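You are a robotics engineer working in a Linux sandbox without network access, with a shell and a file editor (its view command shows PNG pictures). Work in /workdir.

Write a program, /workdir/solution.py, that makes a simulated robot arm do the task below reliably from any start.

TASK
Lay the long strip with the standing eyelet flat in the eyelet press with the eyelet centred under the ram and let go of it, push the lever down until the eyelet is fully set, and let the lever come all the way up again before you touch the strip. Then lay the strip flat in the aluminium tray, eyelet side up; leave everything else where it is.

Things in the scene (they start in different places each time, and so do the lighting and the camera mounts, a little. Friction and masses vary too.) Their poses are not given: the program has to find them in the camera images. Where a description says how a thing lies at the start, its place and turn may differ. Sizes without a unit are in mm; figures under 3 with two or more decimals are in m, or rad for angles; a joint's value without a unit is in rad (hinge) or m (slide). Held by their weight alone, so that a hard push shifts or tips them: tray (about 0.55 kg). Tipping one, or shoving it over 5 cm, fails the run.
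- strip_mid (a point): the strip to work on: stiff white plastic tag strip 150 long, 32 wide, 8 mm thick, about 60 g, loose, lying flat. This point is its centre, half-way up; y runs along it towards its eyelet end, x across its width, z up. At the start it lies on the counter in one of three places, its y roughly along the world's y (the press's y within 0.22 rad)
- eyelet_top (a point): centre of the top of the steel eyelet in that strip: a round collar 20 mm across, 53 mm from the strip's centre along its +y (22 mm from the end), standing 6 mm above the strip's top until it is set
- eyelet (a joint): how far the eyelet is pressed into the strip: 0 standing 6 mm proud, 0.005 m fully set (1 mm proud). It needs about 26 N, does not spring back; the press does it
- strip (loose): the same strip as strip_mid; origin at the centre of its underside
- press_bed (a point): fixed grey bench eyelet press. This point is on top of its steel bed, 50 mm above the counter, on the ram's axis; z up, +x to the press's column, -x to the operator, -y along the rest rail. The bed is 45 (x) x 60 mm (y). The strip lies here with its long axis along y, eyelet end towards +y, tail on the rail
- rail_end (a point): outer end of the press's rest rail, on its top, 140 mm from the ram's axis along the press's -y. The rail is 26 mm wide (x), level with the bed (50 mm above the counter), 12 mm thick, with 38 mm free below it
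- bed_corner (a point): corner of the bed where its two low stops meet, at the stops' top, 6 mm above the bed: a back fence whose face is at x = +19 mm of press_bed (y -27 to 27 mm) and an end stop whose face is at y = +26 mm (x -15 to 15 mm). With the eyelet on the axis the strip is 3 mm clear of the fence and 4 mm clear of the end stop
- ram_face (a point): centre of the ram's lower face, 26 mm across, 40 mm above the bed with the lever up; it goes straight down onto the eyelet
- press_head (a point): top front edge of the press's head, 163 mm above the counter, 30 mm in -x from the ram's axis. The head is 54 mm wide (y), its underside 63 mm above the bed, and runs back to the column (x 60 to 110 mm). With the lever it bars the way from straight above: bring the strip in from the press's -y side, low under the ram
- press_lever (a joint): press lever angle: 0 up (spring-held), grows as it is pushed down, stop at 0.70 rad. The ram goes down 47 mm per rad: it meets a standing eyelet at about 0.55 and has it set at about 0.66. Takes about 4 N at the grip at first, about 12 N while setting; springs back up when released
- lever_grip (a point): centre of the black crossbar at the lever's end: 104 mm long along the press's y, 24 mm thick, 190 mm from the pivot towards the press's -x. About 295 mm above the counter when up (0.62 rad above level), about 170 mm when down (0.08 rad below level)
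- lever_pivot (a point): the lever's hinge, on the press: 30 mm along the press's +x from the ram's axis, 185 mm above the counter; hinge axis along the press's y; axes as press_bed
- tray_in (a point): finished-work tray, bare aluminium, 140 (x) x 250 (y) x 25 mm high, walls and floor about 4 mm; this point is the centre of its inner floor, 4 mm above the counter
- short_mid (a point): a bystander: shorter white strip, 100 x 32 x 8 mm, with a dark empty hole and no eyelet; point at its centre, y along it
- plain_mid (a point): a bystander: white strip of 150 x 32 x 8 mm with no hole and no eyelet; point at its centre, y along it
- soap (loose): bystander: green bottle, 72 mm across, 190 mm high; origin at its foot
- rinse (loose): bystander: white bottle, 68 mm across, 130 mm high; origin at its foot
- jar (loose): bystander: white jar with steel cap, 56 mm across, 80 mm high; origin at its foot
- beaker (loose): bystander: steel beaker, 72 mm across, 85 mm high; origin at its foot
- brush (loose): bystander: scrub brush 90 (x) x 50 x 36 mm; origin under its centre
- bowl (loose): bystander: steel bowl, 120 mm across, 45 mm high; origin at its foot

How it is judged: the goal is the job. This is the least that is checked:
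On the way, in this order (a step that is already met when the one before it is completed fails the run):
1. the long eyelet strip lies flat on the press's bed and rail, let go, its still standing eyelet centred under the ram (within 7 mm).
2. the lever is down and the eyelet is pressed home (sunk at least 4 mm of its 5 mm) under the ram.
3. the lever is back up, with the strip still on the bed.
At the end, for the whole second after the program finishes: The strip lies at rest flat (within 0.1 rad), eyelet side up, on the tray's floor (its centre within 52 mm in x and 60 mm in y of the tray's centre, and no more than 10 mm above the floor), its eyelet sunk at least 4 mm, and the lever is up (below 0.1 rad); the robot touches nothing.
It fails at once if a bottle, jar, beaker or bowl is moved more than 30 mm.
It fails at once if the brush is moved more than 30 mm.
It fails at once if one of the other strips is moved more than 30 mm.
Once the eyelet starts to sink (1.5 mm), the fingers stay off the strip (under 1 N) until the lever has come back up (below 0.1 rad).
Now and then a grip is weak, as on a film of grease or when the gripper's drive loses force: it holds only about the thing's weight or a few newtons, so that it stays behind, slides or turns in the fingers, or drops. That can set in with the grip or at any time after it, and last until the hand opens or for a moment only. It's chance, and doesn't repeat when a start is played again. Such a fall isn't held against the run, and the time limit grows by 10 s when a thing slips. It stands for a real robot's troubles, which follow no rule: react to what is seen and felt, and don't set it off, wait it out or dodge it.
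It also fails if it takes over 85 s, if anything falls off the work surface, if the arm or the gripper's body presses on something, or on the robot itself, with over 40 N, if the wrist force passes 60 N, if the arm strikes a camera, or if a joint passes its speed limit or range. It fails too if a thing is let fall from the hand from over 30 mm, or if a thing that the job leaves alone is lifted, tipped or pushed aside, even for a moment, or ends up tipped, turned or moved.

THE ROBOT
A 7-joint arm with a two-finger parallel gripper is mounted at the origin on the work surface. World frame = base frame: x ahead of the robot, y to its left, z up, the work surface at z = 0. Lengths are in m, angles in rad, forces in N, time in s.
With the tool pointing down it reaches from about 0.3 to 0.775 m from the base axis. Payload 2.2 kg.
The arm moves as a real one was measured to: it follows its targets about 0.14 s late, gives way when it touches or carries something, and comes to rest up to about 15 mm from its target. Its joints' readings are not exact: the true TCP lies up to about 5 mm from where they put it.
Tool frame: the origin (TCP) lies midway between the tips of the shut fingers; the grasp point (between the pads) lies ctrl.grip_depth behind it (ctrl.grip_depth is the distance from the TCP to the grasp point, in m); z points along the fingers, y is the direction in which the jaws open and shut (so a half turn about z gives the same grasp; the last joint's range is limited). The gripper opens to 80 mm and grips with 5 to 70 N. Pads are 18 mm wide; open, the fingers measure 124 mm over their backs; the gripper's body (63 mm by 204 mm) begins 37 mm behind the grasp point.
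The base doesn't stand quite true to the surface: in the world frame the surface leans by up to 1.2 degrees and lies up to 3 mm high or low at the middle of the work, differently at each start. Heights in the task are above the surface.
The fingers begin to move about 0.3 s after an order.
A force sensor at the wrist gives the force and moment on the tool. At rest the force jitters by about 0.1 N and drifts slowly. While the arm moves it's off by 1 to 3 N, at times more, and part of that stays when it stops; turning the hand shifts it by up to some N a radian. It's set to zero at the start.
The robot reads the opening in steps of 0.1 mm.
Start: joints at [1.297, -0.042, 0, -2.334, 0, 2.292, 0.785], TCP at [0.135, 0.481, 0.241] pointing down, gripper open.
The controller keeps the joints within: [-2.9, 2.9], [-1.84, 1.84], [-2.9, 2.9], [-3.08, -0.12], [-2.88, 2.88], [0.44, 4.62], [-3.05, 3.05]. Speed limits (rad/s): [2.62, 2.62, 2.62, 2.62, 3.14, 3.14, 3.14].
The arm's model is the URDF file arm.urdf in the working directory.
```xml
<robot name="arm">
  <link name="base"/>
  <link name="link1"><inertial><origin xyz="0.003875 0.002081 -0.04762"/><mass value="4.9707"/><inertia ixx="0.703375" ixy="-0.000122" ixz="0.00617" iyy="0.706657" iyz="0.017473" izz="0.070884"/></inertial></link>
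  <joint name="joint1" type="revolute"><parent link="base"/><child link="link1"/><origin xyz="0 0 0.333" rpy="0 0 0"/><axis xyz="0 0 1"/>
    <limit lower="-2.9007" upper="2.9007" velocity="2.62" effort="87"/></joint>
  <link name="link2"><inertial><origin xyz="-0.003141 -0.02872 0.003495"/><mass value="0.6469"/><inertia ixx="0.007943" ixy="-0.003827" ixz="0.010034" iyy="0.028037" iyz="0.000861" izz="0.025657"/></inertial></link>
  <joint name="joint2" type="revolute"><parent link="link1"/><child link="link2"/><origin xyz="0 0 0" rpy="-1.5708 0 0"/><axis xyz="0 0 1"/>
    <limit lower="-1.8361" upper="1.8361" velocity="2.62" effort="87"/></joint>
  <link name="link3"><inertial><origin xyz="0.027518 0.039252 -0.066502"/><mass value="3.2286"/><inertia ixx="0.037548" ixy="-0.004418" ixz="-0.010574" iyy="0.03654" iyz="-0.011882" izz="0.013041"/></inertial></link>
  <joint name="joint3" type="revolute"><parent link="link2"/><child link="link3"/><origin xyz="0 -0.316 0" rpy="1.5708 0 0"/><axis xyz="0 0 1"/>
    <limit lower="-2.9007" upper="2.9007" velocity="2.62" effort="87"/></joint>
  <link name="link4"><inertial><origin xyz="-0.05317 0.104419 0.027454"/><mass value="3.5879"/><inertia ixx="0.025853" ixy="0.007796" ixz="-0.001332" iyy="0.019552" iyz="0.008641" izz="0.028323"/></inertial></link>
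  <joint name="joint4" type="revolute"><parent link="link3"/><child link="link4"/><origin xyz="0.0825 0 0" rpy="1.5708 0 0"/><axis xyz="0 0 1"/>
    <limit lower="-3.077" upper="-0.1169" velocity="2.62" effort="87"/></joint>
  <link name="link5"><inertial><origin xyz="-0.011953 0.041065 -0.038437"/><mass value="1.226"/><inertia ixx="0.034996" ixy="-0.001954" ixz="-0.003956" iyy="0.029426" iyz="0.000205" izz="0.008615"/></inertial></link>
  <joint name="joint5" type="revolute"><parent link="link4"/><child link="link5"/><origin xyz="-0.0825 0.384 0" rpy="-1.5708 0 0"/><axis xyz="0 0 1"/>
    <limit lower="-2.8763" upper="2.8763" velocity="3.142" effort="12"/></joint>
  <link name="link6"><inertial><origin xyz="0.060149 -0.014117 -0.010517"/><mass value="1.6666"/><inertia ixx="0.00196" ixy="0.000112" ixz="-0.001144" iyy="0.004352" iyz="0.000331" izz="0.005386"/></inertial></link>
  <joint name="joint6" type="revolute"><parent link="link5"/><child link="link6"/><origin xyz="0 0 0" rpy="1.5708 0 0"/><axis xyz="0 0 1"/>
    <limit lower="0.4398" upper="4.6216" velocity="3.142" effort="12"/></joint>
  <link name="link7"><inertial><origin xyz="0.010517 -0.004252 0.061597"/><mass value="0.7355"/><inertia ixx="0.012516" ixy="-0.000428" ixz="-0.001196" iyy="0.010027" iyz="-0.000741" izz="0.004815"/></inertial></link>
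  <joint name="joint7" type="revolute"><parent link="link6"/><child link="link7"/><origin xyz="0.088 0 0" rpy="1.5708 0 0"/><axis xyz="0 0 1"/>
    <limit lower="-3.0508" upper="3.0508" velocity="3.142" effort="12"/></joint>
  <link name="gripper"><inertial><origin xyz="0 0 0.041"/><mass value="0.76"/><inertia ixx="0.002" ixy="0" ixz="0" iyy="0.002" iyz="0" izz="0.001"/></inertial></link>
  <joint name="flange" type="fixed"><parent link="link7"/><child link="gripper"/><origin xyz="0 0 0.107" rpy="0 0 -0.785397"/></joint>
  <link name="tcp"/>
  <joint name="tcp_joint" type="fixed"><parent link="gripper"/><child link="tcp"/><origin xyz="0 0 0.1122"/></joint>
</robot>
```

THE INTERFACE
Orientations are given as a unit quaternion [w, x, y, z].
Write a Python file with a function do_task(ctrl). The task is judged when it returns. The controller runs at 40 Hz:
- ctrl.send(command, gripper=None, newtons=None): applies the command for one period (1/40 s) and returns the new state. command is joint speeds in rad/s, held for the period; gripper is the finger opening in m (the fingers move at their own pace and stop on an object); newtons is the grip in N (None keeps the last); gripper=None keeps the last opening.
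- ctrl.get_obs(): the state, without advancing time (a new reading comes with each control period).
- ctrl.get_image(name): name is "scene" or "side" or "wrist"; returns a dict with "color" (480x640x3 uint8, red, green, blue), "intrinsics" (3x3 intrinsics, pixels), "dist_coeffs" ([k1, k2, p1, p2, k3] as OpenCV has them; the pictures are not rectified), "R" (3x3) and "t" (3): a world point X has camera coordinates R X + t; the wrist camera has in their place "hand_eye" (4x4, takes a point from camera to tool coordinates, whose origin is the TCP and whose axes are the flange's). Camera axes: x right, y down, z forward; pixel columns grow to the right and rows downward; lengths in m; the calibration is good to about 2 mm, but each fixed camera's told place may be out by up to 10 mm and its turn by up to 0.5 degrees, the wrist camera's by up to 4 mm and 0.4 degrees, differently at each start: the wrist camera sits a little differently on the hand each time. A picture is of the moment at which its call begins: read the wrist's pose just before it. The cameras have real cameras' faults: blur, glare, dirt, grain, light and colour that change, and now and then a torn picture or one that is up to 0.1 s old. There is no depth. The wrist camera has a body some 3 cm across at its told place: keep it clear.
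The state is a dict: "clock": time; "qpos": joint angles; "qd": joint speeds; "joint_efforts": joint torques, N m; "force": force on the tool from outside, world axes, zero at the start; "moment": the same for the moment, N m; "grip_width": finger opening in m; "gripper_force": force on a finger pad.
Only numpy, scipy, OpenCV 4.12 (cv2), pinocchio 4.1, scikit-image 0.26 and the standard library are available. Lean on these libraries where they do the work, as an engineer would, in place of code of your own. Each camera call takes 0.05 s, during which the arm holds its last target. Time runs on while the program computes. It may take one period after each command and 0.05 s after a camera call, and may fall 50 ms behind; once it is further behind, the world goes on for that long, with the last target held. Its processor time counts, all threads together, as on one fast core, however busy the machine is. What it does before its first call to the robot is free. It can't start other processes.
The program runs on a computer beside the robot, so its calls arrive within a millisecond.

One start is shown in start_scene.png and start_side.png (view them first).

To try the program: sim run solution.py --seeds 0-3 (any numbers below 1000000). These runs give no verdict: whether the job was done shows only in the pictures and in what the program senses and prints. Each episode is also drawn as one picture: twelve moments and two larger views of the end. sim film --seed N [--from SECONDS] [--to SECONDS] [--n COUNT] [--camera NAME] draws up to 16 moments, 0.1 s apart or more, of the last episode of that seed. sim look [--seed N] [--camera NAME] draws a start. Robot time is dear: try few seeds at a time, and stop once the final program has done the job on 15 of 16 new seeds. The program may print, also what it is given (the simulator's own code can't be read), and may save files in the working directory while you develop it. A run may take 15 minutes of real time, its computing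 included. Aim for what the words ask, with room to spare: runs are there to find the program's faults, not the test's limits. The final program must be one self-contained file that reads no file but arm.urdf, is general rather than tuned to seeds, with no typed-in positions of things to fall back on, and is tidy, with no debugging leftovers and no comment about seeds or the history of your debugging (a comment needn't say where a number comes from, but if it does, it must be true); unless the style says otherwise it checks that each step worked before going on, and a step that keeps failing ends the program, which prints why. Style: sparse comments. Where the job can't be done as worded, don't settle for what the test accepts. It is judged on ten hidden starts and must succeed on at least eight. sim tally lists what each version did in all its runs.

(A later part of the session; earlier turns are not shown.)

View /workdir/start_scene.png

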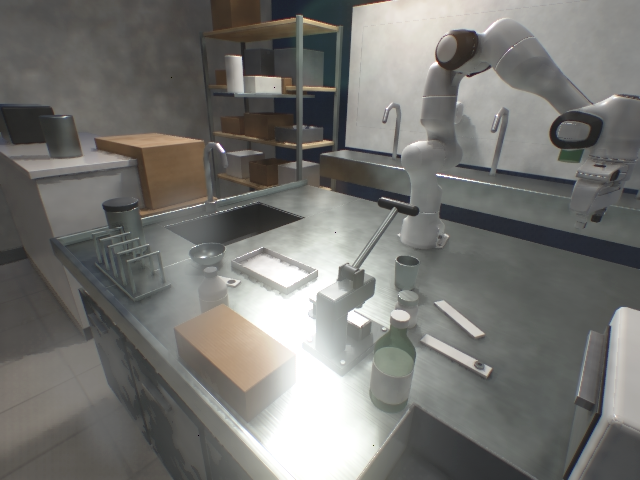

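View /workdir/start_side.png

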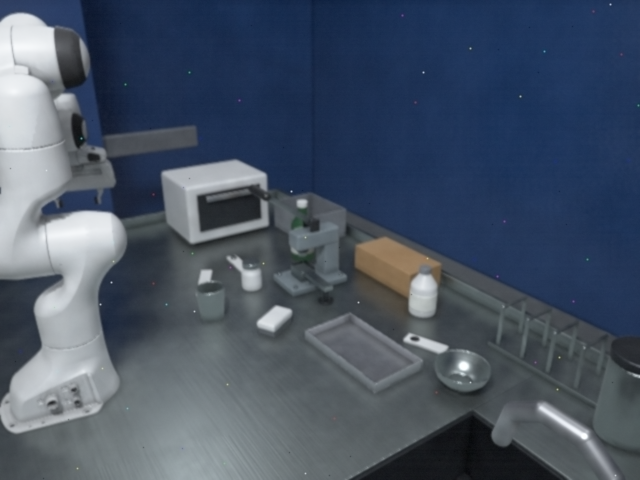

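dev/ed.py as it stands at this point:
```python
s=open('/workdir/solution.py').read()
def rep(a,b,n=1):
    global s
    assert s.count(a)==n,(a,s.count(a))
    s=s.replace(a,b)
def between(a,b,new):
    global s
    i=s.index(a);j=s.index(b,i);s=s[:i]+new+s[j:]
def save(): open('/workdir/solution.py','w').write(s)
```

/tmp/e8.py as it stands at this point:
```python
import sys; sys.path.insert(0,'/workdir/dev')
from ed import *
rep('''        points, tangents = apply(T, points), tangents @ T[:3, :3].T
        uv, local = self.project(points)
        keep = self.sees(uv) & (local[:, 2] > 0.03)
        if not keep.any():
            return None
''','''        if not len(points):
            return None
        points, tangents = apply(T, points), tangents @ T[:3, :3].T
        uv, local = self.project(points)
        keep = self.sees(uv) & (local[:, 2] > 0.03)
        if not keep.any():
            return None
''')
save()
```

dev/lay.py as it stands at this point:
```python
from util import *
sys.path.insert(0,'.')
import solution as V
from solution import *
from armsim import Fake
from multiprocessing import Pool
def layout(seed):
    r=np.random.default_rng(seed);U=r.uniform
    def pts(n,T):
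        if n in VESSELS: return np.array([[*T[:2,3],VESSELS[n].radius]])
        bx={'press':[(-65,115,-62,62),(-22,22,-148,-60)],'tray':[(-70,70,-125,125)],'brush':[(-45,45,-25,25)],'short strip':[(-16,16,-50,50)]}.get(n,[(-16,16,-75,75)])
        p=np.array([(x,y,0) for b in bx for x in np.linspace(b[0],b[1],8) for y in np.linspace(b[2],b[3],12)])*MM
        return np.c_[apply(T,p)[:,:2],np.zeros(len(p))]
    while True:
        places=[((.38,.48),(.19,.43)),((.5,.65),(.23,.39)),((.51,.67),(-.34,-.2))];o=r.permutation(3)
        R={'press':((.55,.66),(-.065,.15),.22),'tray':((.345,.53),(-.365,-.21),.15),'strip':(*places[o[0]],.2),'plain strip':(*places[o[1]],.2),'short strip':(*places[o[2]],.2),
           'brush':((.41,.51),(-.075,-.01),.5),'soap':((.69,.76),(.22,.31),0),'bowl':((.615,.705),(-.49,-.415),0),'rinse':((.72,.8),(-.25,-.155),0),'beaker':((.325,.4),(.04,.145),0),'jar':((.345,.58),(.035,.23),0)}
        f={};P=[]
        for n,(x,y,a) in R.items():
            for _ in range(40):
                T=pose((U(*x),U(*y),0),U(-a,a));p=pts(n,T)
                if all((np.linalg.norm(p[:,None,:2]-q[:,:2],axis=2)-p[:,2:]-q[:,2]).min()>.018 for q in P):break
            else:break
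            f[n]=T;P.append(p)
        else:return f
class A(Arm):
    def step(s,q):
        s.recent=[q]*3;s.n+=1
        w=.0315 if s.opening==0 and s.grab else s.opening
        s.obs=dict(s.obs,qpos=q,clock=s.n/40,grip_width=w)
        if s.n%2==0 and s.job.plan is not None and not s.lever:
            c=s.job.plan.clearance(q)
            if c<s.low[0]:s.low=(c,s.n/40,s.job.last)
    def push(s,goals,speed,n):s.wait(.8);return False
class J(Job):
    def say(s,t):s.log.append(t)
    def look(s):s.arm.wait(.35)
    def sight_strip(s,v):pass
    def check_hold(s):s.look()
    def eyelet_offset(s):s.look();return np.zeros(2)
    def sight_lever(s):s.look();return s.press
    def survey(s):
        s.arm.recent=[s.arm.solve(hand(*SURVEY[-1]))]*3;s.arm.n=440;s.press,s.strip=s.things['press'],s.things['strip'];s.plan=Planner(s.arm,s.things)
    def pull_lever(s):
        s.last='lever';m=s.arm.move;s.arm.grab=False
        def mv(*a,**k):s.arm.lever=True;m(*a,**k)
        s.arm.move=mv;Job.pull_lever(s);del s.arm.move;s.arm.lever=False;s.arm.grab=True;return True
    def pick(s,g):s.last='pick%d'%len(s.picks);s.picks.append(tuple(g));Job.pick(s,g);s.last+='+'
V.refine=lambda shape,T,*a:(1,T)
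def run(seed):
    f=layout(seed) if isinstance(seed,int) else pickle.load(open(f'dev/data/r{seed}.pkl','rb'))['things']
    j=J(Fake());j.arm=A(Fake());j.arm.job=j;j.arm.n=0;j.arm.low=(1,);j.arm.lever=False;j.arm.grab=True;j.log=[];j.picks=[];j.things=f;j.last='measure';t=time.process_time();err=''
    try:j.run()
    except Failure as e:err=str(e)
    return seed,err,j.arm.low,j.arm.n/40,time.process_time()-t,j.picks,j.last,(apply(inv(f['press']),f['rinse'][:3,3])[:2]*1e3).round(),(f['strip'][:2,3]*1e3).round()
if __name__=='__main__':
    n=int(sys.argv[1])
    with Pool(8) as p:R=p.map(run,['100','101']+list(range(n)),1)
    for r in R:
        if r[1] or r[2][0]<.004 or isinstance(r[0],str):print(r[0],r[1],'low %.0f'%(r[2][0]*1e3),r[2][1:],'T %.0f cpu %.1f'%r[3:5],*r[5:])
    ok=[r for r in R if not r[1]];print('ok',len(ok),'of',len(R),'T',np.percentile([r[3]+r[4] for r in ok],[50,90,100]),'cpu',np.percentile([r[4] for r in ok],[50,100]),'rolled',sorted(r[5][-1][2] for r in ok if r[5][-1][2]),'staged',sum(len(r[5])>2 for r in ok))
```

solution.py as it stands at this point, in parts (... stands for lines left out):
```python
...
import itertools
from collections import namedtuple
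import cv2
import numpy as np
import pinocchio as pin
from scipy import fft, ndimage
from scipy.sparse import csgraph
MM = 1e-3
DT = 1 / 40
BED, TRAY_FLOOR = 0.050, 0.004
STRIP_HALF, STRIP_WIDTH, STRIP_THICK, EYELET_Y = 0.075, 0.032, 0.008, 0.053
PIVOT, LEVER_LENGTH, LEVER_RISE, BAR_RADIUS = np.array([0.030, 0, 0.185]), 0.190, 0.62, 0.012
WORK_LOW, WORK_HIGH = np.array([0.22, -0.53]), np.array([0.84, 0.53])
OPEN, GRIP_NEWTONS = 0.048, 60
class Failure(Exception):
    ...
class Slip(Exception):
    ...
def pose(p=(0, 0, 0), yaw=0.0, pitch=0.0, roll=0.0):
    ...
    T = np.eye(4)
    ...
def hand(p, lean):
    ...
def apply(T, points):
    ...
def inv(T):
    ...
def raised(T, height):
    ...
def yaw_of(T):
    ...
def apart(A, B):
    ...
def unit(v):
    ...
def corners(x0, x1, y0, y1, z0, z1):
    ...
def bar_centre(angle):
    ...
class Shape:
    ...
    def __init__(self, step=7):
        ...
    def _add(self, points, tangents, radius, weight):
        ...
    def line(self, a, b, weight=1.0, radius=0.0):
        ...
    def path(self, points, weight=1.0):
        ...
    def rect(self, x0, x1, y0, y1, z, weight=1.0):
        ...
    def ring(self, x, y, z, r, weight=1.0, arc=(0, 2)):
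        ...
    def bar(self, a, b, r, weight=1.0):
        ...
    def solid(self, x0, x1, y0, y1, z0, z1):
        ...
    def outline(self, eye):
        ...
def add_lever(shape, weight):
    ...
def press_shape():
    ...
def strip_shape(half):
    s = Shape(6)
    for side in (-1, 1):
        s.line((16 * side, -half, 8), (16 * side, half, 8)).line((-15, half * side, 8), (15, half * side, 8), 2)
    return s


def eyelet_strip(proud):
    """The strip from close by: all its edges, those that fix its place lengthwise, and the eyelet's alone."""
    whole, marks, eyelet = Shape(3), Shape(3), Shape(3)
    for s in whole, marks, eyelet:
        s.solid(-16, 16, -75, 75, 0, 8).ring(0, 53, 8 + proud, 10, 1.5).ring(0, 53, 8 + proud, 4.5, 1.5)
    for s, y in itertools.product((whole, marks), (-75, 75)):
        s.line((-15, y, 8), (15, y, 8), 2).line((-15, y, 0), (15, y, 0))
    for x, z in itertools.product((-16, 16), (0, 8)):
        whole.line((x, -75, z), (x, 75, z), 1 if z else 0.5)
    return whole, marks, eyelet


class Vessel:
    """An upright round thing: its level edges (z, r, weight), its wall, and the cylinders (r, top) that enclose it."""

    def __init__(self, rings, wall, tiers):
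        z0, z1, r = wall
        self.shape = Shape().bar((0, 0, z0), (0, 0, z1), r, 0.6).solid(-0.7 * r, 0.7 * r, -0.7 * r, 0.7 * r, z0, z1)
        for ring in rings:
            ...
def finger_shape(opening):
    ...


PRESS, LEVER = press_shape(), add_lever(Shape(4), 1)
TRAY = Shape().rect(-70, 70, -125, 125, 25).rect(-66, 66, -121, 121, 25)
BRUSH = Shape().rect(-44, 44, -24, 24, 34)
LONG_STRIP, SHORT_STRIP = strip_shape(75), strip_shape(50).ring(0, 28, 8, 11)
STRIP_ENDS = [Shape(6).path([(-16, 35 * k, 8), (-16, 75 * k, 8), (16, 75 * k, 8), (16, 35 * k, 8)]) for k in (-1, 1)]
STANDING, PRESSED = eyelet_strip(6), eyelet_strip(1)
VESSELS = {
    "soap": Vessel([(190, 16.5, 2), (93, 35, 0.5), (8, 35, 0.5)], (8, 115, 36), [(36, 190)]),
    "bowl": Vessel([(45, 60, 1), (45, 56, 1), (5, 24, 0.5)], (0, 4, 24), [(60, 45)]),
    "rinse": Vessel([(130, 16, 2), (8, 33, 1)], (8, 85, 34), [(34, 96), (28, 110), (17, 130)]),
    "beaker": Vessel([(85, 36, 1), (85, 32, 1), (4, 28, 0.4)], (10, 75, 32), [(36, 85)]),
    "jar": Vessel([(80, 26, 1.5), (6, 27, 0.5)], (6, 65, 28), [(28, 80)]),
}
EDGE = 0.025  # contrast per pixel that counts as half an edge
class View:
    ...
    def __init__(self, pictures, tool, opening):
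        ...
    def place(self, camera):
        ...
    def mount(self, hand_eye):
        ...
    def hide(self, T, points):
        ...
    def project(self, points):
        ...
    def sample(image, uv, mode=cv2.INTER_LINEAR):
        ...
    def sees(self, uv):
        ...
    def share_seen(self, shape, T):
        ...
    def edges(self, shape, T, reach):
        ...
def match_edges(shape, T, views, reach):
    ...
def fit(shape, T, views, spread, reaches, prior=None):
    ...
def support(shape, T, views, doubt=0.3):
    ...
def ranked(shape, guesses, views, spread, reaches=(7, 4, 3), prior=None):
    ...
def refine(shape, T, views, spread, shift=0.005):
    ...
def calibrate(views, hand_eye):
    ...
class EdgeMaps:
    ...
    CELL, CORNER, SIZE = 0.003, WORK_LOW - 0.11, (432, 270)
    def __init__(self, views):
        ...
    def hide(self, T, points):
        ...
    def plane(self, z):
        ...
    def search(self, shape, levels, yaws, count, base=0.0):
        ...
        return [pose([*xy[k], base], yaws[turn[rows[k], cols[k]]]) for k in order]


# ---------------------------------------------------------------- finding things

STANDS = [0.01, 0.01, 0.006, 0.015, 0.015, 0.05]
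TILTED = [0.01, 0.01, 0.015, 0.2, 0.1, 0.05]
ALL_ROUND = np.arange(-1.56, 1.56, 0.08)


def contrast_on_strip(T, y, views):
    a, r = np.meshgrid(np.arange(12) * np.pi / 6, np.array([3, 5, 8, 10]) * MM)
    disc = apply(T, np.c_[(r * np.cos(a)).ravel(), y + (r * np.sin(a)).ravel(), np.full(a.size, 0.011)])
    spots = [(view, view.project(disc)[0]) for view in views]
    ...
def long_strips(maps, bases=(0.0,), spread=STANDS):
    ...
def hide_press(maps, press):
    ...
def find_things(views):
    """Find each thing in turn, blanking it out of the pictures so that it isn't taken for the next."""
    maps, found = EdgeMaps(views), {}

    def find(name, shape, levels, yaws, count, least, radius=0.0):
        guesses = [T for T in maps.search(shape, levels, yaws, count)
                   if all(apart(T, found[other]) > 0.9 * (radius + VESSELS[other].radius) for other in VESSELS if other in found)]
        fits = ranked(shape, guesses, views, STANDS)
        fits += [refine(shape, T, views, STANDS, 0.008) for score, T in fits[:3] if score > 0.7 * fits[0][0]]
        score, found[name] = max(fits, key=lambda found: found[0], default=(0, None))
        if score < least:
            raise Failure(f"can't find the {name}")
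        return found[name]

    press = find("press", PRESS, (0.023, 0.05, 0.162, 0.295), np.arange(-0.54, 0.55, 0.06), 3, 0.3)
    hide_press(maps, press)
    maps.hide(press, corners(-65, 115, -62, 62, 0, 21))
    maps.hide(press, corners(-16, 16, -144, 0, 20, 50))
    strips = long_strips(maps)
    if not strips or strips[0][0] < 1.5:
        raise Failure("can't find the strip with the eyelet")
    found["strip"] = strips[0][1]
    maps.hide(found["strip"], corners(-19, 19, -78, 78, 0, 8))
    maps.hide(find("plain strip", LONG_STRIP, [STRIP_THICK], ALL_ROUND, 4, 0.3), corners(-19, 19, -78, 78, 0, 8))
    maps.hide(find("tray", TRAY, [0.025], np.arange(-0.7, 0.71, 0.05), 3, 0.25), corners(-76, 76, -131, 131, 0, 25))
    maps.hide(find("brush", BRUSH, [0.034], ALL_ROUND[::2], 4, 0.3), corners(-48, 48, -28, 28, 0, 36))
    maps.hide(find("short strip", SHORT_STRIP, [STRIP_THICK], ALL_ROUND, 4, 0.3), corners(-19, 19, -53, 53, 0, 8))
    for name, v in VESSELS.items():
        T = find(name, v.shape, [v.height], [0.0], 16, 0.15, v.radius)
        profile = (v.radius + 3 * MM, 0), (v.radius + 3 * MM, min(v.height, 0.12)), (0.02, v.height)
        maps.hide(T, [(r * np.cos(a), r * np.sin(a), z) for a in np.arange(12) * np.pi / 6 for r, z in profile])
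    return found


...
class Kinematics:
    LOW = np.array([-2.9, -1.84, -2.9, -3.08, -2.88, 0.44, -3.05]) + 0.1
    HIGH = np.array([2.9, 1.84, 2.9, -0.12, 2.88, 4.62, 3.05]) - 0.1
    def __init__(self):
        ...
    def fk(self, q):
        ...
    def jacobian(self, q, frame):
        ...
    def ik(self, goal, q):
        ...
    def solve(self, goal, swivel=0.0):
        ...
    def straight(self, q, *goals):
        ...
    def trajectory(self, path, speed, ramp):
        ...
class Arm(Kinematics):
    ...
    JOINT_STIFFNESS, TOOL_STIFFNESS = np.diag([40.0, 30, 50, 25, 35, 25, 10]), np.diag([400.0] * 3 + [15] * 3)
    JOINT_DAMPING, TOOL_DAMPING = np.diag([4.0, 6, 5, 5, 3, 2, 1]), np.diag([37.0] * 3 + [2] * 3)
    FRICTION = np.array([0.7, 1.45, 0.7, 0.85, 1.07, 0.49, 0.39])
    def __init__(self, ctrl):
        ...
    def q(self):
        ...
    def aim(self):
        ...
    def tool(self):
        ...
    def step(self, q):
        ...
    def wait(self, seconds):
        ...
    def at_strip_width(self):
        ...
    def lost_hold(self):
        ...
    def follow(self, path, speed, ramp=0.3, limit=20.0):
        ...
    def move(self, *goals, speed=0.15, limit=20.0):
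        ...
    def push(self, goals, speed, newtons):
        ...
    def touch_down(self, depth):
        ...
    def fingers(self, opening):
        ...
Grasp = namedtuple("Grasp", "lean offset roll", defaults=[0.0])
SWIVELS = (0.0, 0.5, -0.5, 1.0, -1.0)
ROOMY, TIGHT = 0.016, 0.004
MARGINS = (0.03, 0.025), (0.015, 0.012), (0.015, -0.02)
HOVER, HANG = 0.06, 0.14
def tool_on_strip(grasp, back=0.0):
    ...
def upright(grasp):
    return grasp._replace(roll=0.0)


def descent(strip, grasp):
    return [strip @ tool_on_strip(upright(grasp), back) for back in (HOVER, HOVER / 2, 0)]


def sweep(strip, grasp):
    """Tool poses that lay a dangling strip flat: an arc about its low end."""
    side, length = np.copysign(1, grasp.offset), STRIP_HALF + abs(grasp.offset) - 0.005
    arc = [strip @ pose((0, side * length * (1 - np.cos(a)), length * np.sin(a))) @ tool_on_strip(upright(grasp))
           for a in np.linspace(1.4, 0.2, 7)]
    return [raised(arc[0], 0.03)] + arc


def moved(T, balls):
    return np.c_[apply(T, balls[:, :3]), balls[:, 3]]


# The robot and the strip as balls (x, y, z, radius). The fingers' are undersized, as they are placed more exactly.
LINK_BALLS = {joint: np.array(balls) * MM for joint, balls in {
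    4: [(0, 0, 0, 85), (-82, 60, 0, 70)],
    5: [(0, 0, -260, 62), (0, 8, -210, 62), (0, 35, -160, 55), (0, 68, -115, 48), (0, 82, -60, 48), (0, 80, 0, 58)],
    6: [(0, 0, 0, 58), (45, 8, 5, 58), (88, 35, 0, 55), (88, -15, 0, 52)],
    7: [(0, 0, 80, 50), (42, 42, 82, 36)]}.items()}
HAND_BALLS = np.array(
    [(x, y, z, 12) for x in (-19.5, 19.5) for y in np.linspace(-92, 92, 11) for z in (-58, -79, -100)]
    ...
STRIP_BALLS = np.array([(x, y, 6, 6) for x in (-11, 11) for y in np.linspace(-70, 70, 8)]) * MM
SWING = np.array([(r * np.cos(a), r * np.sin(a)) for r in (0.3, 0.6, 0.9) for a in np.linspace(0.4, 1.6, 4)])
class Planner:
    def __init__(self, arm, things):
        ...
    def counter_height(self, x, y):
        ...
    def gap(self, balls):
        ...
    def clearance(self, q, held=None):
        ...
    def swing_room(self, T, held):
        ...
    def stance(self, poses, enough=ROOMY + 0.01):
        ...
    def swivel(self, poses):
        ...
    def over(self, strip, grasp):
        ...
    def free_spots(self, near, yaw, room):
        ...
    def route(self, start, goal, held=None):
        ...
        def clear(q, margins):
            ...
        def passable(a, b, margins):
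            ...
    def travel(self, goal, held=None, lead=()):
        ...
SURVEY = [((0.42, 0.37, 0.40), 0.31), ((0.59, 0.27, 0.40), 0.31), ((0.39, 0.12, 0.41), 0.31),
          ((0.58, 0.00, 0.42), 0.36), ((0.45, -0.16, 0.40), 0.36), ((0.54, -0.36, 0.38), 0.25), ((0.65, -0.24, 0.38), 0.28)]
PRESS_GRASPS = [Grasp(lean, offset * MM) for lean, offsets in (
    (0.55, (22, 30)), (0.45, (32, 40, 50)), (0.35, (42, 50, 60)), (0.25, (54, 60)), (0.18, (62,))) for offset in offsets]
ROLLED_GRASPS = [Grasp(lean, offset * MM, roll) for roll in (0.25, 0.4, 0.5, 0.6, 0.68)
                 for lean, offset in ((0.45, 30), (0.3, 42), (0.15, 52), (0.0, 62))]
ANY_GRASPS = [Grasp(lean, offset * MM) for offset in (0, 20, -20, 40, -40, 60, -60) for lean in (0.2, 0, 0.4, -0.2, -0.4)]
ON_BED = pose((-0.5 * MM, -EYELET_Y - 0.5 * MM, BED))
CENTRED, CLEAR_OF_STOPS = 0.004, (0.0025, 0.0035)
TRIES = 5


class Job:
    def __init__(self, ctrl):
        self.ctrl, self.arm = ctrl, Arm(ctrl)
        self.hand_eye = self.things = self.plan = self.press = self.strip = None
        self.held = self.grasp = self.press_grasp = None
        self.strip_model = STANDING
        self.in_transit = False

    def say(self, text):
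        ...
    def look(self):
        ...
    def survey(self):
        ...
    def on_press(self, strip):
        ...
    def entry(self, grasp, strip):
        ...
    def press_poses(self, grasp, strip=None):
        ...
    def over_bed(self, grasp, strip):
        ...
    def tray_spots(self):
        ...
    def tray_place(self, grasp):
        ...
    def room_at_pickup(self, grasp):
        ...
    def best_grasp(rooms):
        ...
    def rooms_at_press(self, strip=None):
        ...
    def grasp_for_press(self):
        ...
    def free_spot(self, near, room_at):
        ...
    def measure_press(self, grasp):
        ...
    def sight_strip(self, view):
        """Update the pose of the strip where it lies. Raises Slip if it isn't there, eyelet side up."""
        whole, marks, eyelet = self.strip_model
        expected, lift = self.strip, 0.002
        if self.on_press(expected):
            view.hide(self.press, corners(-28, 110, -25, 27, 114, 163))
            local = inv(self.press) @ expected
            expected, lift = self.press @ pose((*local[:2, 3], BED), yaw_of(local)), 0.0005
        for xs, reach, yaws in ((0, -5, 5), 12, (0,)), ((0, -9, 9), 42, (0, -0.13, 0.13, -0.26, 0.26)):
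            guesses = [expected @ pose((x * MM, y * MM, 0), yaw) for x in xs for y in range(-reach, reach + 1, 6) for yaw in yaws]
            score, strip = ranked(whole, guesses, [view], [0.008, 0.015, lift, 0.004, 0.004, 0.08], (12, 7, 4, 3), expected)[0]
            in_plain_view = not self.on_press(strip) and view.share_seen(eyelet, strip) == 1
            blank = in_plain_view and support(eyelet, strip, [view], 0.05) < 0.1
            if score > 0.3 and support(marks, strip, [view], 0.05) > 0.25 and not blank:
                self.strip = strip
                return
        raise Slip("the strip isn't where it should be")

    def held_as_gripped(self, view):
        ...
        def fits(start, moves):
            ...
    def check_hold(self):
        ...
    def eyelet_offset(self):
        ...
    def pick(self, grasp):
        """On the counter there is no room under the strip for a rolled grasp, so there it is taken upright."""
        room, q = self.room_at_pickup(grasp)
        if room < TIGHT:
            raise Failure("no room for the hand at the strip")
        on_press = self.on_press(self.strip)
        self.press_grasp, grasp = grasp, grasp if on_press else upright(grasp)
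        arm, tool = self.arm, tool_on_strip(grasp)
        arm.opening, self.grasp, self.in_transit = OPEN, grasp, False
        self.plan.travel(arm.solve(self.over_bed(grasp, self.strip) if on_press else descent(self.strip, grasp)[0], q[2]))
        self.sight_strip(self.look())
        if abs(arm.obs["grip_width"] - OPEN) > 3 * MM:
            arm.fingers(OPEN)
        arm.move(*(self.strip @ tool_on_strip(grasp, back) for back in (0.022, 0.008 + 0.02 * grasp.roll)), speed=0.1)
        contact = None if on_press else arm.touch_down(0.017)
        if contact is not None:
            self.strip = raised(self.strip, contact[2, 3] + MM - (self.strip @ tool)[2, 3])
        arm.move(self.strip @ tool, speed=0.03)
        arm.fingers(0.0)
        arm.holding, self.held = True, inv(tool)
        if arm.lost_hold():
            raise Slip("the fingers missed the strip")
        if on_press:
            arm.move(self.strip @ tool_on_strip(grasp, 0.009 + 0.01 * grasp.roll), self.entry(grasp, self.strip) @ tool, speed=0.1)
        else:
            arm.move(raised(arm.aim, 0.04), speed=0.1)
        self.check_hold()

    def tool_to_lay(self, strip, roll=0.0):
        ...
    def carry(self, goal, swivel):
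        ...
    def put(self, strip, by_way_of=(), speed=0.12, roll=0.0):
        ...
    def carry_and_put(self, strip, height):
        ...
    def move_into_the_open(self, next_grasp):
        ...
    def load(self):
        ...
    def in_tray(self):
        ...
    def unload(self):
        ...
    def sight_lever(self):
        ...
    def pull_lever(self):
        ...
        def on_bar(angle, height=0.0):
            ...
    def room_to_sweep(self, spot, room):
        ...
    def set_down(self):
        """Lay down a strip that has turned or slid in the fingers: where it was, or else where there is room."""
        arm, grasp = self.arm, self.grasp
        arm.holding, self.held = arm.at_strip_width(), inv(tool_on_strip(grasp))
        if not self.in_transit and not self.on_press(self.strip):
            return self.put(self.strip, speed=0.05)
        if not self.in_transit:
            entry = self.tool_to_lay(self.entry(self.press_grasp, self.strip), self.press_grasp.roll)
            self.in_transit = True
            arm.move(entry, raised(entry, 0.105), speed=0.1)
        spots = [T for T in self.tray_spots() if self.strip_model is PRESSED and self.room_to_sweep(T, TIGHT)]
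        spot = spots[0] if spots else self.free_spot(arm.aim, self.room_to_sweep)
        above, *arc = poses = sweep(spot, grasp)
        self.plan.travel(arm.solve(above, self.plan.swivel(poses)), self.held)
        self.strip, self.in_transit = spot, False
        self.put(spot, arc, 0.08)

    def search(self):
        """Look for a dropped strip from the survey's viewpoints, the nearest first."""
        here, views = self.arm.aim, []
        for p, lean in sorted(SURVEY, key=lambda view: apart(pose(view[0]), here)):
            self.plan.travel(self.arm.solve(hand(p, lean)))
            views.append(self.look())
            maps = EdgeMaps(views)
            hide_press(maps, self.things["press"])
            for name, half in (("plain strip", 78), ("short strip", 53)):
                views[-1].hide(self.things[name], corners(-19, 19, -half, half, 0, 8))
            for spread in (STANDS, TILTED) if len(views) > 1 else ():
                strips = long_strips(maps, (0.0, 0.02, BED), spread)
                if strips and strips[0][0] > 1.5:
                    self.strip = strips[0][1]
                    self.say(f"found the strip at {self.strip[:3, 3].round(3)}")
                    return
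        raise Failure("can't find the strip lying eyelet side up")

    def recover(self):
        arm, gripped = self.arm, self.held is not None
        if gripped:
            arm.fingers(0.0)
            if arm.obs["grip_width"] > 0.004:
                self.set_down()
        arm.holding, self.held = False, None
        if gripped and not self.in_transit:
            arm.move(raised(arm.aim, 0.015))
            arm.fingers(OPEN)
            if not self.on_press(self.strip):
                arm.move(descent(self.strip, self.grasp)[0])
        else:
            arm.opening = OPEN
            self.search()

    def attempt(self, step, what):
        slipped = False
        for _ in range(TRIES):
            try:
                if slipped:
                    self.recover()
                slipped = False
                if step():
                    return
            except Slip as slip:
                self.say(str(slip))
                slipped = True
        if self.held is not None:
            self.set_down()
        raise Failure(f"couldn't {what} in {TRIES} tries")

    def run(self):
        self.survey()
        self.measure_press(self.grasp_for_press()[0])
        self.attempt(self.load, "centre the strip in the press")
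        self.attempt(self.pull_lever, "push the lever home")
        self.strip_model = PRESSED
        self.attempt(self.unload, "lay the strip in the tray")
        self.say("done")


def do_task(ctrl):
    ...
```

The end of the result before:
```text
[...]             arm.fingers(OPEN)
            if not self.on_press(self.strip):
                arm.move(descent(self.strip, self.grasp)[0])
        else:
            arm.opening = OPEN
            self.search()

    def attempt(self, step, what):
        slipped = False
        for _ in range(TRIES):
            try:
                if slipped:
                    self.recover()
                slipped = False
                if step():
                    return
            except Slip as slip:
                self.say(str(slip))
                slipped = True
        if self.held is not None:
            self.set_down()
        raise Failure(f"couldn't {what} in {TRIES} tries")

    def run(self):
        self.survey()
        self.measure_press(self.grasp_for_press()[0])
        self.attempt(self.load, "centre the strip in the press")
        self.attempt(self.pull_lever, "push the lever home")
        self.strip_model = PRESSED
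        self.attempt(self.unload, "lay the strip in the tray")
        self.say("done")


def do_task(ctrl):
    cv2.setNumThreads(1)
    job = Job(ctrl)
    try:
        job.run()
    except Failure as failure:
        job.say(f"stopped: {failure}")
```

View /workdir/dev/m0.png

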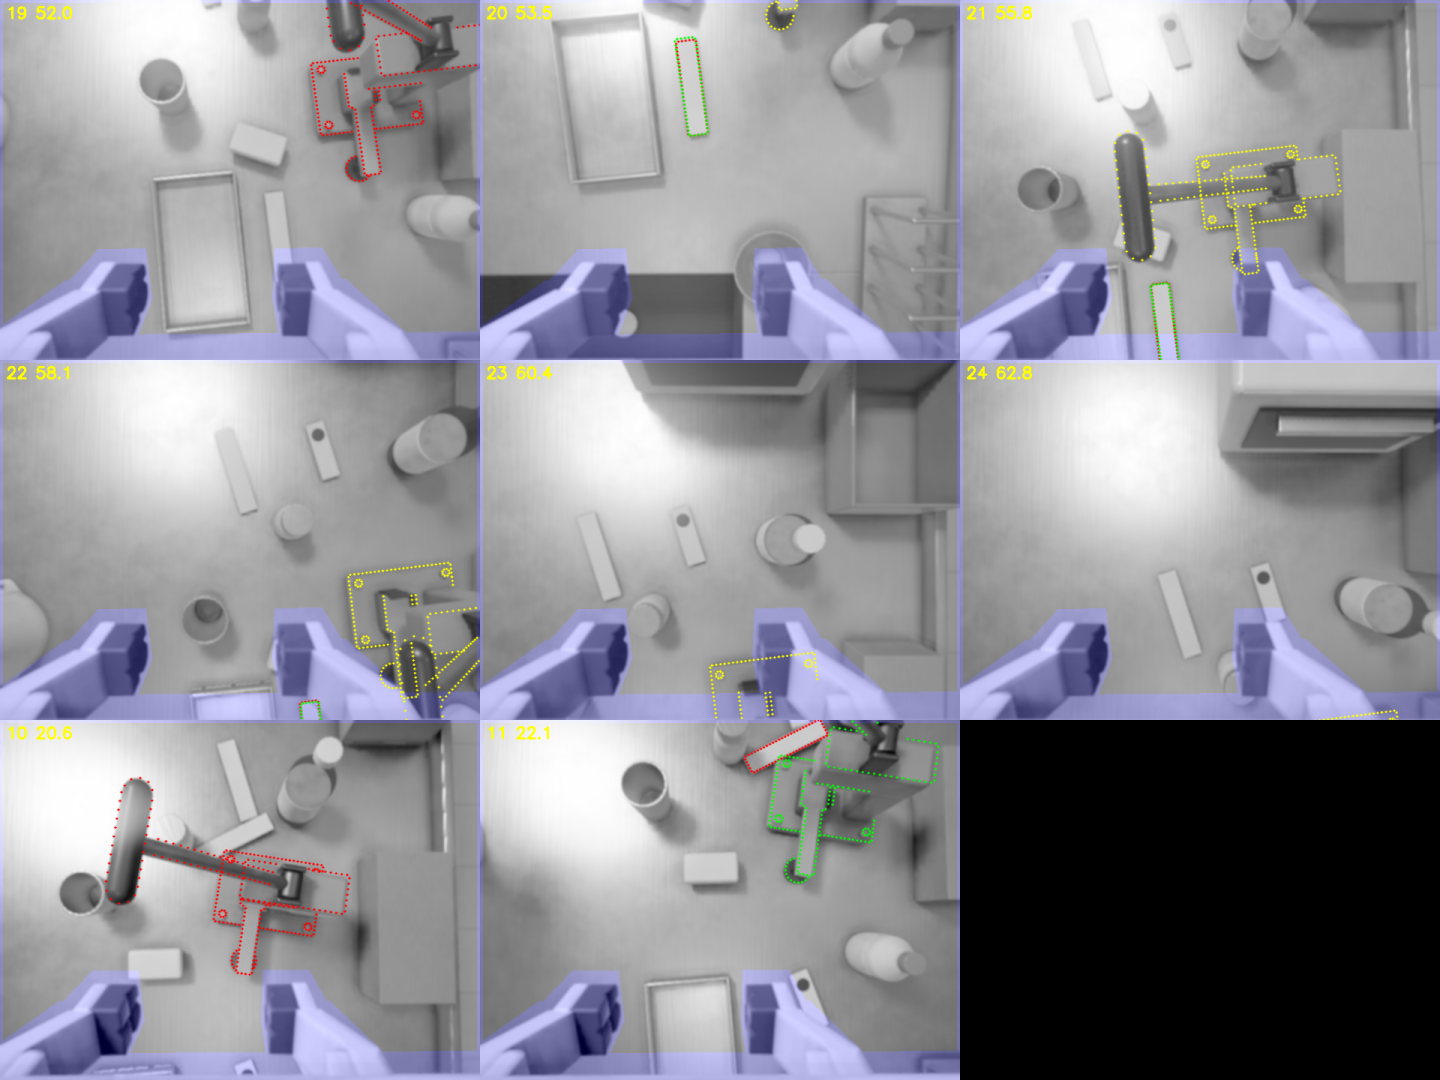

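```bash
cd /workdir && cp solution.py dev/sol_preflip.py && cat > /tmp/e10.py <<'P'
import sys; sys.path.insert(0,'/workdir/dev')
from ed import *
between('def eyelet_strip(proud):','class Vessel','''def close_strip(proud=None):
    """The strip from close by: all its edges, those that fix its place lengthwise, and the eyelet's if that shows."""
    whole, marks, eyelet = (Shape(3).solid(-16, 16, -75, 75, 0, 8) for _ in range(3))
    for s in (whole, marks, eyelet) if proud else ():
        s.ring(0, 53, 8 + proud, 10, 1.5).ring(0, 53, 8 + proud, 4.5, 1.5)
    for s, y in itertools.product((whole, marks), (-75, 75)):
        s.line((-15, y, 8), (15, y, 8), 2).line((-15, y, 0), (15, y, 0))
    for x, z in itertools.product((-16, 16), (0, 8)):
        whole.line((x, -75, z), (x, 75, z), 1 if z else 0.5)
    return whole, marks, eyelet


''')
rep('STANDING, PRESSED = eyelet_strip(6), eyelet_strip(1)','STANDING, PRESSED, FACE_DOWN = close_strip(6), close_strip(1), close_strip()')
between('def sweep(','def moved(','''def sweep(strip, grasp, first_lean=None):
    """Tool poses that lay a dangling strip flat: an arc about its low end."""
    angles, poses = np.linspace(1.4, 0.2, 7), []
    for a, lean in zip(angles, np.interp(angles, (0.2, 1.1), (grasp.lean, first_lean or grasp.lean))):
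        length = STRIP_HALF + abs(grasp.offset) - 0.005 * np.cos(a)
        shift = pose((0, np.copysign(length * (1 - np.cos(a)), grasp.offset), length * np.sin(a)))
        poses.append(strip @ shift @ tool_on_strip(Grasp(lean, grasp.offset)))
    return [raised(poses[0], 0.03)] + poses


def tumble(strip, grasp):
    """Tool poses that swing a strip held by one end down and past upright, then lay it the other way up; and its grasp then."""
    side = np.copysign(1, grasp.offset)
    after, turns = Grasp(-0.3 * side, -grasp.offset), side * np.array([-1.75, -1.2, -0.6])
    poses = sweep(strip, after, grasp.lean + turns[0])
    return [poses[0] @ pose(roll=turn) for turn in turns] + poses, after


''')
rep('''CENTRED, CLEAR_OF_STOPS''','''END_GRASPS = [Grasp(side * lean, side * 0.056) for lean in (0.55, 0.4, 0.25) for side in (-1, 1)]
CENTRED, CLEAR_OF_STOPS''') if False else None
rep('''ON_BED = pose(''','''END_GRASPS = [Grasp(side * lean, side * 0.056) for lean in (0.55, 0.4, 0.25) for side in (-1, 1)]
ON_BED = pose(''')
rep('''        self.strip_model = STANDING
        self.in_transit = False
''','''        self.pressed = self.face_down = self.in_transit = False

    @property
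    def strip_model(self):
        return FACE_DOWN if self.face_down else PRESSED if self.pressed else STANDING
''')
rep('''        self.strip_model = PRESSED
''','''        self.pressed = True
''')
rep('''            in_plain_view = not self.on_press(strip) and view.share_seen(eyelet, strip) == 1
''','''            in_plain_view = not self.face_down and not self.on_press(strip) and view.share_seen(eyelet, strip) == 1
''')
rep('''Raises Slip if it isn't there, eyelet side up."""''','''Raises Slip if it isn't there, or is the wrong way up."""''')
rep('''            arm.move(raised(arm.aim, 0.04), speed=0.1)
        self.check_hold()
''','''            arm.move(raised(arm.aim, 0.04), speed=0.1)
        if not self.face_down:
            self.check_hold()
''')
rep('if self.strip_model is PRESSED and','if self.pressed and')
between('    def search(self):\n        """Look for a dropped','    def recover','''    def search(self):
        """Look for a dropped strip from the survey's viewpoints, the nearest first. A blank one is face down."""
        here, views = self.arm.aim, []
        for p, lean in sorted(SURVEY, key=lambda view: apart(pose(view[0]), here)):
            self.plan.travel(self.arm.solve(hand(p, lean)))
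            views.append(self.look())
            maps = EdgeMaps(views)
            hide_press(maps, self.things["press"])
            for name, half in (("plain strip", 78), ("short strip", 53)):
                views[-1].hide(self.things[name], corners(-19, 19, -half, half, 0, 8))
            for spread in (STANDS, TILTED) if len(views) > 1 else ():
                for mark, strip in long_strips(maps, (0.0, 0.02, BED), spread):
                    low = strip[2, 3] - self.plan.counter_height(*strip[:2, 3]) < 0.012
                    if mark > MARKED or (low and any(view.share_seen(LONG_STRIP, strip) == 1 for view in views)):
                        self.strip, self.face_down = strip, mark <= MARKED
                        self.say(f"found the strip at {strip[:3, 3].round(3)}, face {'down' if self.face_down else 'up'}")
                        return
        raise Failure("can't find the dropped strip")

    def turn_over(self):
        arm, plan = self.arm, self.plan
        if self.strip[1, 1] < 0:
            self.strip = self.strip @ pose(yaw=np.pi)
        grasp = self.best_grasp({grasp: self.room_at_pickup(grasp)[0] for grasp in END_GRASPS})
        held = inv(tool_on_strip(grasp))

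        def room_to_tumble(spot, room):
            poses, _ = tumble(spot, grasp)
            return min(plan.gap(moved(T @ held, STRIP_BALLS)) for T in poses[:5]) > room and plan.stance(poses)[0] >= room

        spot = self.free_spot(self.strip, room_to_tumble)
        poses, after = tumble(spot, grasp)
        self.pick(grasp)
        self.carry(poses[0], plan.swivel(poses))
        arm.move(*poses[1:4])
        self.grasp, self.held = after, inv(tool_on_strip(after))
        self.put(spot, poses[4:], 0.08)
        arm.move(raised(arm.aim, 0.03))
        self.search()
        if self.face_down:
            raise Slip("the strip is still face down")

''')
rep('''                slipped = False
                if step():''','''                if self.face_down:
                    self.turn_over()
                slipped = False
                if step():''')
rep('strips[0][0] < 1.5','strips[0][0] < MARKED')
rep('''ALL_ROUND = np''','''MARKED = 1.5
ALL_ROUND = np''')
save()
P
python3 /tmp/e10.py; cat > dev/flip.py <<'P'
from lay import *
def run2(seed):
    f=layout(seed);r=np.random.default_rng(seed)
    j=J(Fake());j.arm=A(Fake());j.arm.job=j;j.arm.n=0;j.arm.low=(1,);j.arm.lever=False;j.arm.grab=True;j.log=[];j.picks=[];j.things=f;j.last='measure';err=''
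    j.survey();j.arm.n=0
    while True:
        j.strip=pose((r.uniform(.36,.65),r.uniform(-.3,.35),0),r.normal(0,.5)+np.pi*r.integers(2))
        if j.plan.gap(moved(j.strip,STRIP_BALLS))>.003:break
    j.face_down=True;t=time.process_time();info=[]
    def search():
        info.append(j.strip[:2,3]*1e3);j.plan.travel(j.arm.solve(hand(*min(SURVEY,key=lambda v:apart(pose(v[0]),j.arm.aim)))));j.face_down=False;j.strip=j.strip@pose(yaw=np.pi*r.integers(2));info.append(j.arm.n/40)
    j.search=search;p0=j.strip[:2,3]*1e3
    try:
        j.turn_over();j.last='load';j.load()
    except Failure as e:err=str(e)
    return seed,err,j.last,'low %.0f'%(j.arm.low[0]*1e3),'T %.0f cpu %.1f'%(j.arm.n/40,time.process_time()-t),p0,info,j.picks,round(yaw_of(j.strip),1)
if __name__=='__main__':
    g=END_GRASPS[0];P,after=tumble(pose(),g)
    for T in P:print(T[:3,3]*1e3,'toolz',T[:3,2]*10,'long end',(T@inv(tool_on_strip(g)))[:3,1]*np.sign(g.offset)*10)
    with Pool(4) as p:R=p.map(run2,range(int(sys.argv[1])),1)
    for r in R:print(*r)
P
OMP_NUM_THREADS=1 python3 dev/flip.py 40
```

```text
[  0.   52.  167.6] toolz [ 0.  -5.2 -8.5] long end [ -0. -10.   0.]
[  0.   52.  167.6] toolz [  0.  -0. -10.] long end [-0.  -8.5 -5.2]
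[  0.   52.  167.6] toolz [ 0.   5.6 -8.3] long end [-0.  -4.1 -9.1]
[  0.   52.  167.6] toolz [ 0.   9.3 -3.6] long end [-0.   1.8 -9.8]
[  0.   52.  137.6] toolz [ 0.   9.3 -3.6] long end [-0.   1.8 -9.8]
[  0.   26.4 129.8] toolz [ 0.   9.3 -3.6] long end [-0.   1.8 -9.8]
[  0.   3. 117.] toolz [ 0.   8.9 -4.5] long end [ -0.    0.8 -10. ]
[  0.  -17.3  99.5] toolz [ 0.   7.8 -6.2] long end [-0.  -1.2 -9.9]
[  0.  -33.8  78.4] toolz [ 0.   6.4 -7.6] long end [-0.  -3.2 -9.5]
[  0.  -46.   54.5] toolz [ 0.   4.8 -8.8] long end [-0.  -5.  -8.7]
[  0.  -53.5  28.7] toolz [ 0.   3.  -9.6] long end [-0.  -6.6 -7.5]
0  pick1+ low 19 T 33 cpu 1.0 [595.8 293.3] [array([345., 300.]), 15.925] [(-0.55, -0.056, 0.0), (0.55, 0.022, 0.0)] 0.1
1  pick1+ low 16 T 30 cpu 2.6 [406.6 330.5] [array([320., 325.]), 16.5] [(-0.25, -0.056, 0.0), (0.25, 0.054, 0.0)] -0.1
2  pick1+ low 5 T 30 cpu 1.2 [508.2 279.3] [array([345., 325.]), 16.3] [(-0.55, -0.056, 0.0), (0.55, 0.022, 0.0)] -0.2
3 no room for the hand at the strip pick0 low 1000 T 0 cpu 0.2 [406.3 177.5] [] [(-0.55, -0.056, 0.0)] -1.5
4  pick1+ low 17 T 31 cpu 1.3 [410.6 266.6] [array([395., 325.]), 16.25] [(-0.55, -0.056, 0.0), (0.45, 0.032, 0.0)] -0.2
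5 no room for the hand at the strip pick0 low 1000 T 0 cpu 3.7 [593.5 225.2] [] [(0.25, 0.056, 0.0)] -0.1
6 no room for the hand at the strip pick0 low 1000 T 0 cpu 0.9 [ 606.6 -294.2] [] [(-0.55, -0.056, 0.0)] -0.5
7  pick1+ low 15 T 29 cpu 1.7 [541.3 283.2] [array([545., 325.]), 15.475] [(-0.4, -0.056, 0.0), (0.55, 0.022, 0.0)] -0.1
8 no room for the hand at the strip pick0 low 1000 T 0 cpu 0.4 [542.5 -12. ] [] [(0.55, 0.056, 0.0)] -0.2
9 no room for the hand at the strip pick0 low 1000 T 0 cpu 0.7 [645.2 210. ] [] [(-0.55, -0.056, 0.0)] -0.3
10  pick1+ low 15 T 27 cpu 1.7 [ 637.2 -165. ] [array([ 570., -225.]), 14.5] [(0.4, 0.056, 0.0), (0.35, 0.042, 0.0)] -0.2
11  pick2+ low 10 T 41 cpu 1.7 [ 531.6 -147.1] [array([ 470., -375.]), 14.975] [(0.25, 0.056, 0.0), (0.2, -0.02, 0.0), (0.55, 0.022, 0.0)] -0.2
12  pick1+ low 16 T 29 cpu 0.8 [393.4 282.6] [array([345., 300.]), 15.95] [(-0.55, -0.056, 0.0), (0.55, 0.022, 0.0)] -0.1
13  pick1+ low 7 T 30 cpu 1.4 [610.8 255.9] [array([345., 325.]), 16.3] [(-0.25, -0.056, 0.0), (0.55, 0.022, 0.0)] -0.1
14 no room for the hand at the strip pick0 low 1000 T 0 cpu 0.8 [378.4 120.5] [] [(0.4, 0.056, 0.0)] 1.4
15  pick1+ low 19 T 31 cpu 1.4 [365.3 278. ] [array([320., 275.]), 16.95] [(-0.55, -0.056, 0.0), (0.55, 0.022, 0.0)] -0.0
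16  pick1+ low 18 T 30 cpu 1.3 [560.6 323.1] [array([320., 325.]), 16.175] [(-0.4, -0.056, 0.0), (0.55, 0.022, 0.0)] -0.1
17  pick1+ low 14 T 29 cpu 1.9 [537.3 178.7] [array([445., 325.]), 15.525] [(-0.4, -0.056, 0.0), (0.55, 0.022, 0.0)] -0.1
18  pick2+ low 18 T 44 cpu 3.8 [573.5 289.8] [array([645., -25.]), 16.2] [(-0.4, -0.056, 0.0), (-0.4, 0.0, 0.0), (0.55, 0.022, 0.0)] 0.0
19  pick1+ low 19 T 29 cpu 0.9 [481.9 301.8] [array([420., 350.]), 15.95] [(-0.4, -0.056, 0.0), (0.55, 0.022, 0.0)] -0.2
20  pick1+ low 16 T 33 cpu 1.0 [380.2 305. ] [array([370., 300.]), 16.075] [(-0.55, -0.056, 0.0), (0.55, 0.022, 0.0)] 0.0
21  pick2+ low 16 T 43 cpu 3.4 [542.9 337.5] [array([ 345., -100.]), 16.575] [(-0.25, -0.056, 0.0), (0.2, -0.06, 0.0), (0.55, 0.022, 0.0)] -0.2
22  pick1+ low 13 T 32 cpu 1.1 [ 414.3 -256.6] [array([ 395., -275.]), 15.075] [(0.4, 0.056, 0.0), (0.25, 0.054, 0.0)] -0.0
23 no room for the hand at the strip pick0 low 1000 T 0 cpu 0.2 [561.2 116.9] [] [(0.25, 0.056, 0.0)] -0.0
24 no room for the hand at the strip pick0 low 1000 T 0 cpu 0.9 [575.3 233.2] [] [(-0.55, -0.056, 0.0)] -0.6
25  pick1+ low 19 T 28 cpu 1.2 [555.5 198.5] [array([545., 300.]), 15.325] [(-0.55, -0.056, 0.0), (0.55, 0.022, 0.0)] -0.1
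26 no room for the hand at the strip pick0 low 1000 T 0 cpu 1.8 [ 502.6 -147.6] [] [(-0.55, -0.056, 0.0)] 0.6
27  pick1+ low 19 T 29 cpu 1.2 [412.7 259.3] [array([520., 300.]), 15.55] [(-0.55, -0.056, 0.0), (0.55, 0.022, 0.0)] -0.1
28  pick1+ low 9 T 30 cpu 1.5 [607.  275.2] [array([345., 250.]), 16.7] [(-0.55, -0.056, 0.0), (0.25, 0.054, 0.0)] -0.2
29  pick1+ low 17 T 27 cpu 1.0 [ 543.1 -178.8] [array([ 520., -300.]), 14.775] [(0.25, 0.056, 0.0), (0.25, 0.054, 0.0)] -0.1
30  pick1+ low 19 T 32 cpu 1.7 [498.9 198.7] [array([545., 125.]), 14.825] [(0.4, 0.056, 0.0), (0.55, 0.022, 0.0)] 0.0
31  pick1+ low 16 T 27 cpu 0.7 [ 621.9 -256. ] [array([ 495., -200.]), 15.05] [(-0.25, -0.056, 0.0), (0.25, 0.06, 0.0)] 0.1
32  pick1+ low 8 T 28 cpu 1.1 [517.3  90.8] [array([ 320., -150.]), 15.825] [(-0.4, -0.056, 0.0), (0.25, 0.054, 0.0)] -0.1
33  pick1+ low 6 T 33 cpu 2.6 [530.7 -66.6] [array([445., 200.]), 16.15] [(0.25, 0.056, 0.0), (0.45, 0.03, 0.5)] 0.0
34  pick1+ low 16 T 34 cpu 1.2 [361.2 266.9] [array([370., 275.]), 16.475] [(-0.55, -0.056, 0.0), (0.45, 0.03, 0.5)] 0.1
35  pick1+ low 17 T 31 cpu 0.7 [ 526.9 -233.9] [array([ 520., -225.]), 14.675] [(-0.55, -0.056, 0.0), (0.45, 0.032, 0.0)] 0.2
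36  pick2+ low 6 T 40 cpu 1.9 [ 613.9 -140.1] [array([ 595., -200.]), 14.35] [(-0.25, -0.056, 0.0), (-0.2, -0.04, 0.0), (0.55, 0.022, 0.0)] -0.0
37  pick1+ low 15 T 31 cpu 1.1 [ 562.8 -141. ] [array([ 545., -325.]), 14.8] [(0.25, 0.056, 0.0), (0.25, 0.054, 0.0)] -0.1
38  pick1+ low 19 T 29 cpu 2.2 [518.1 296.1] [array([345., 350.]), 15.85] [(-0.4, -0.056, 0.0), (0.55, 0.022, 0.0)] 0.1
39  pick1+ low 19 T 31 cpu 0.8 [426.5 311.2] [array([420., 300.]), 15.625] [(-0.4, -0.056, 0.0), (0.35, 0.06, 0.0)] -0.1
```

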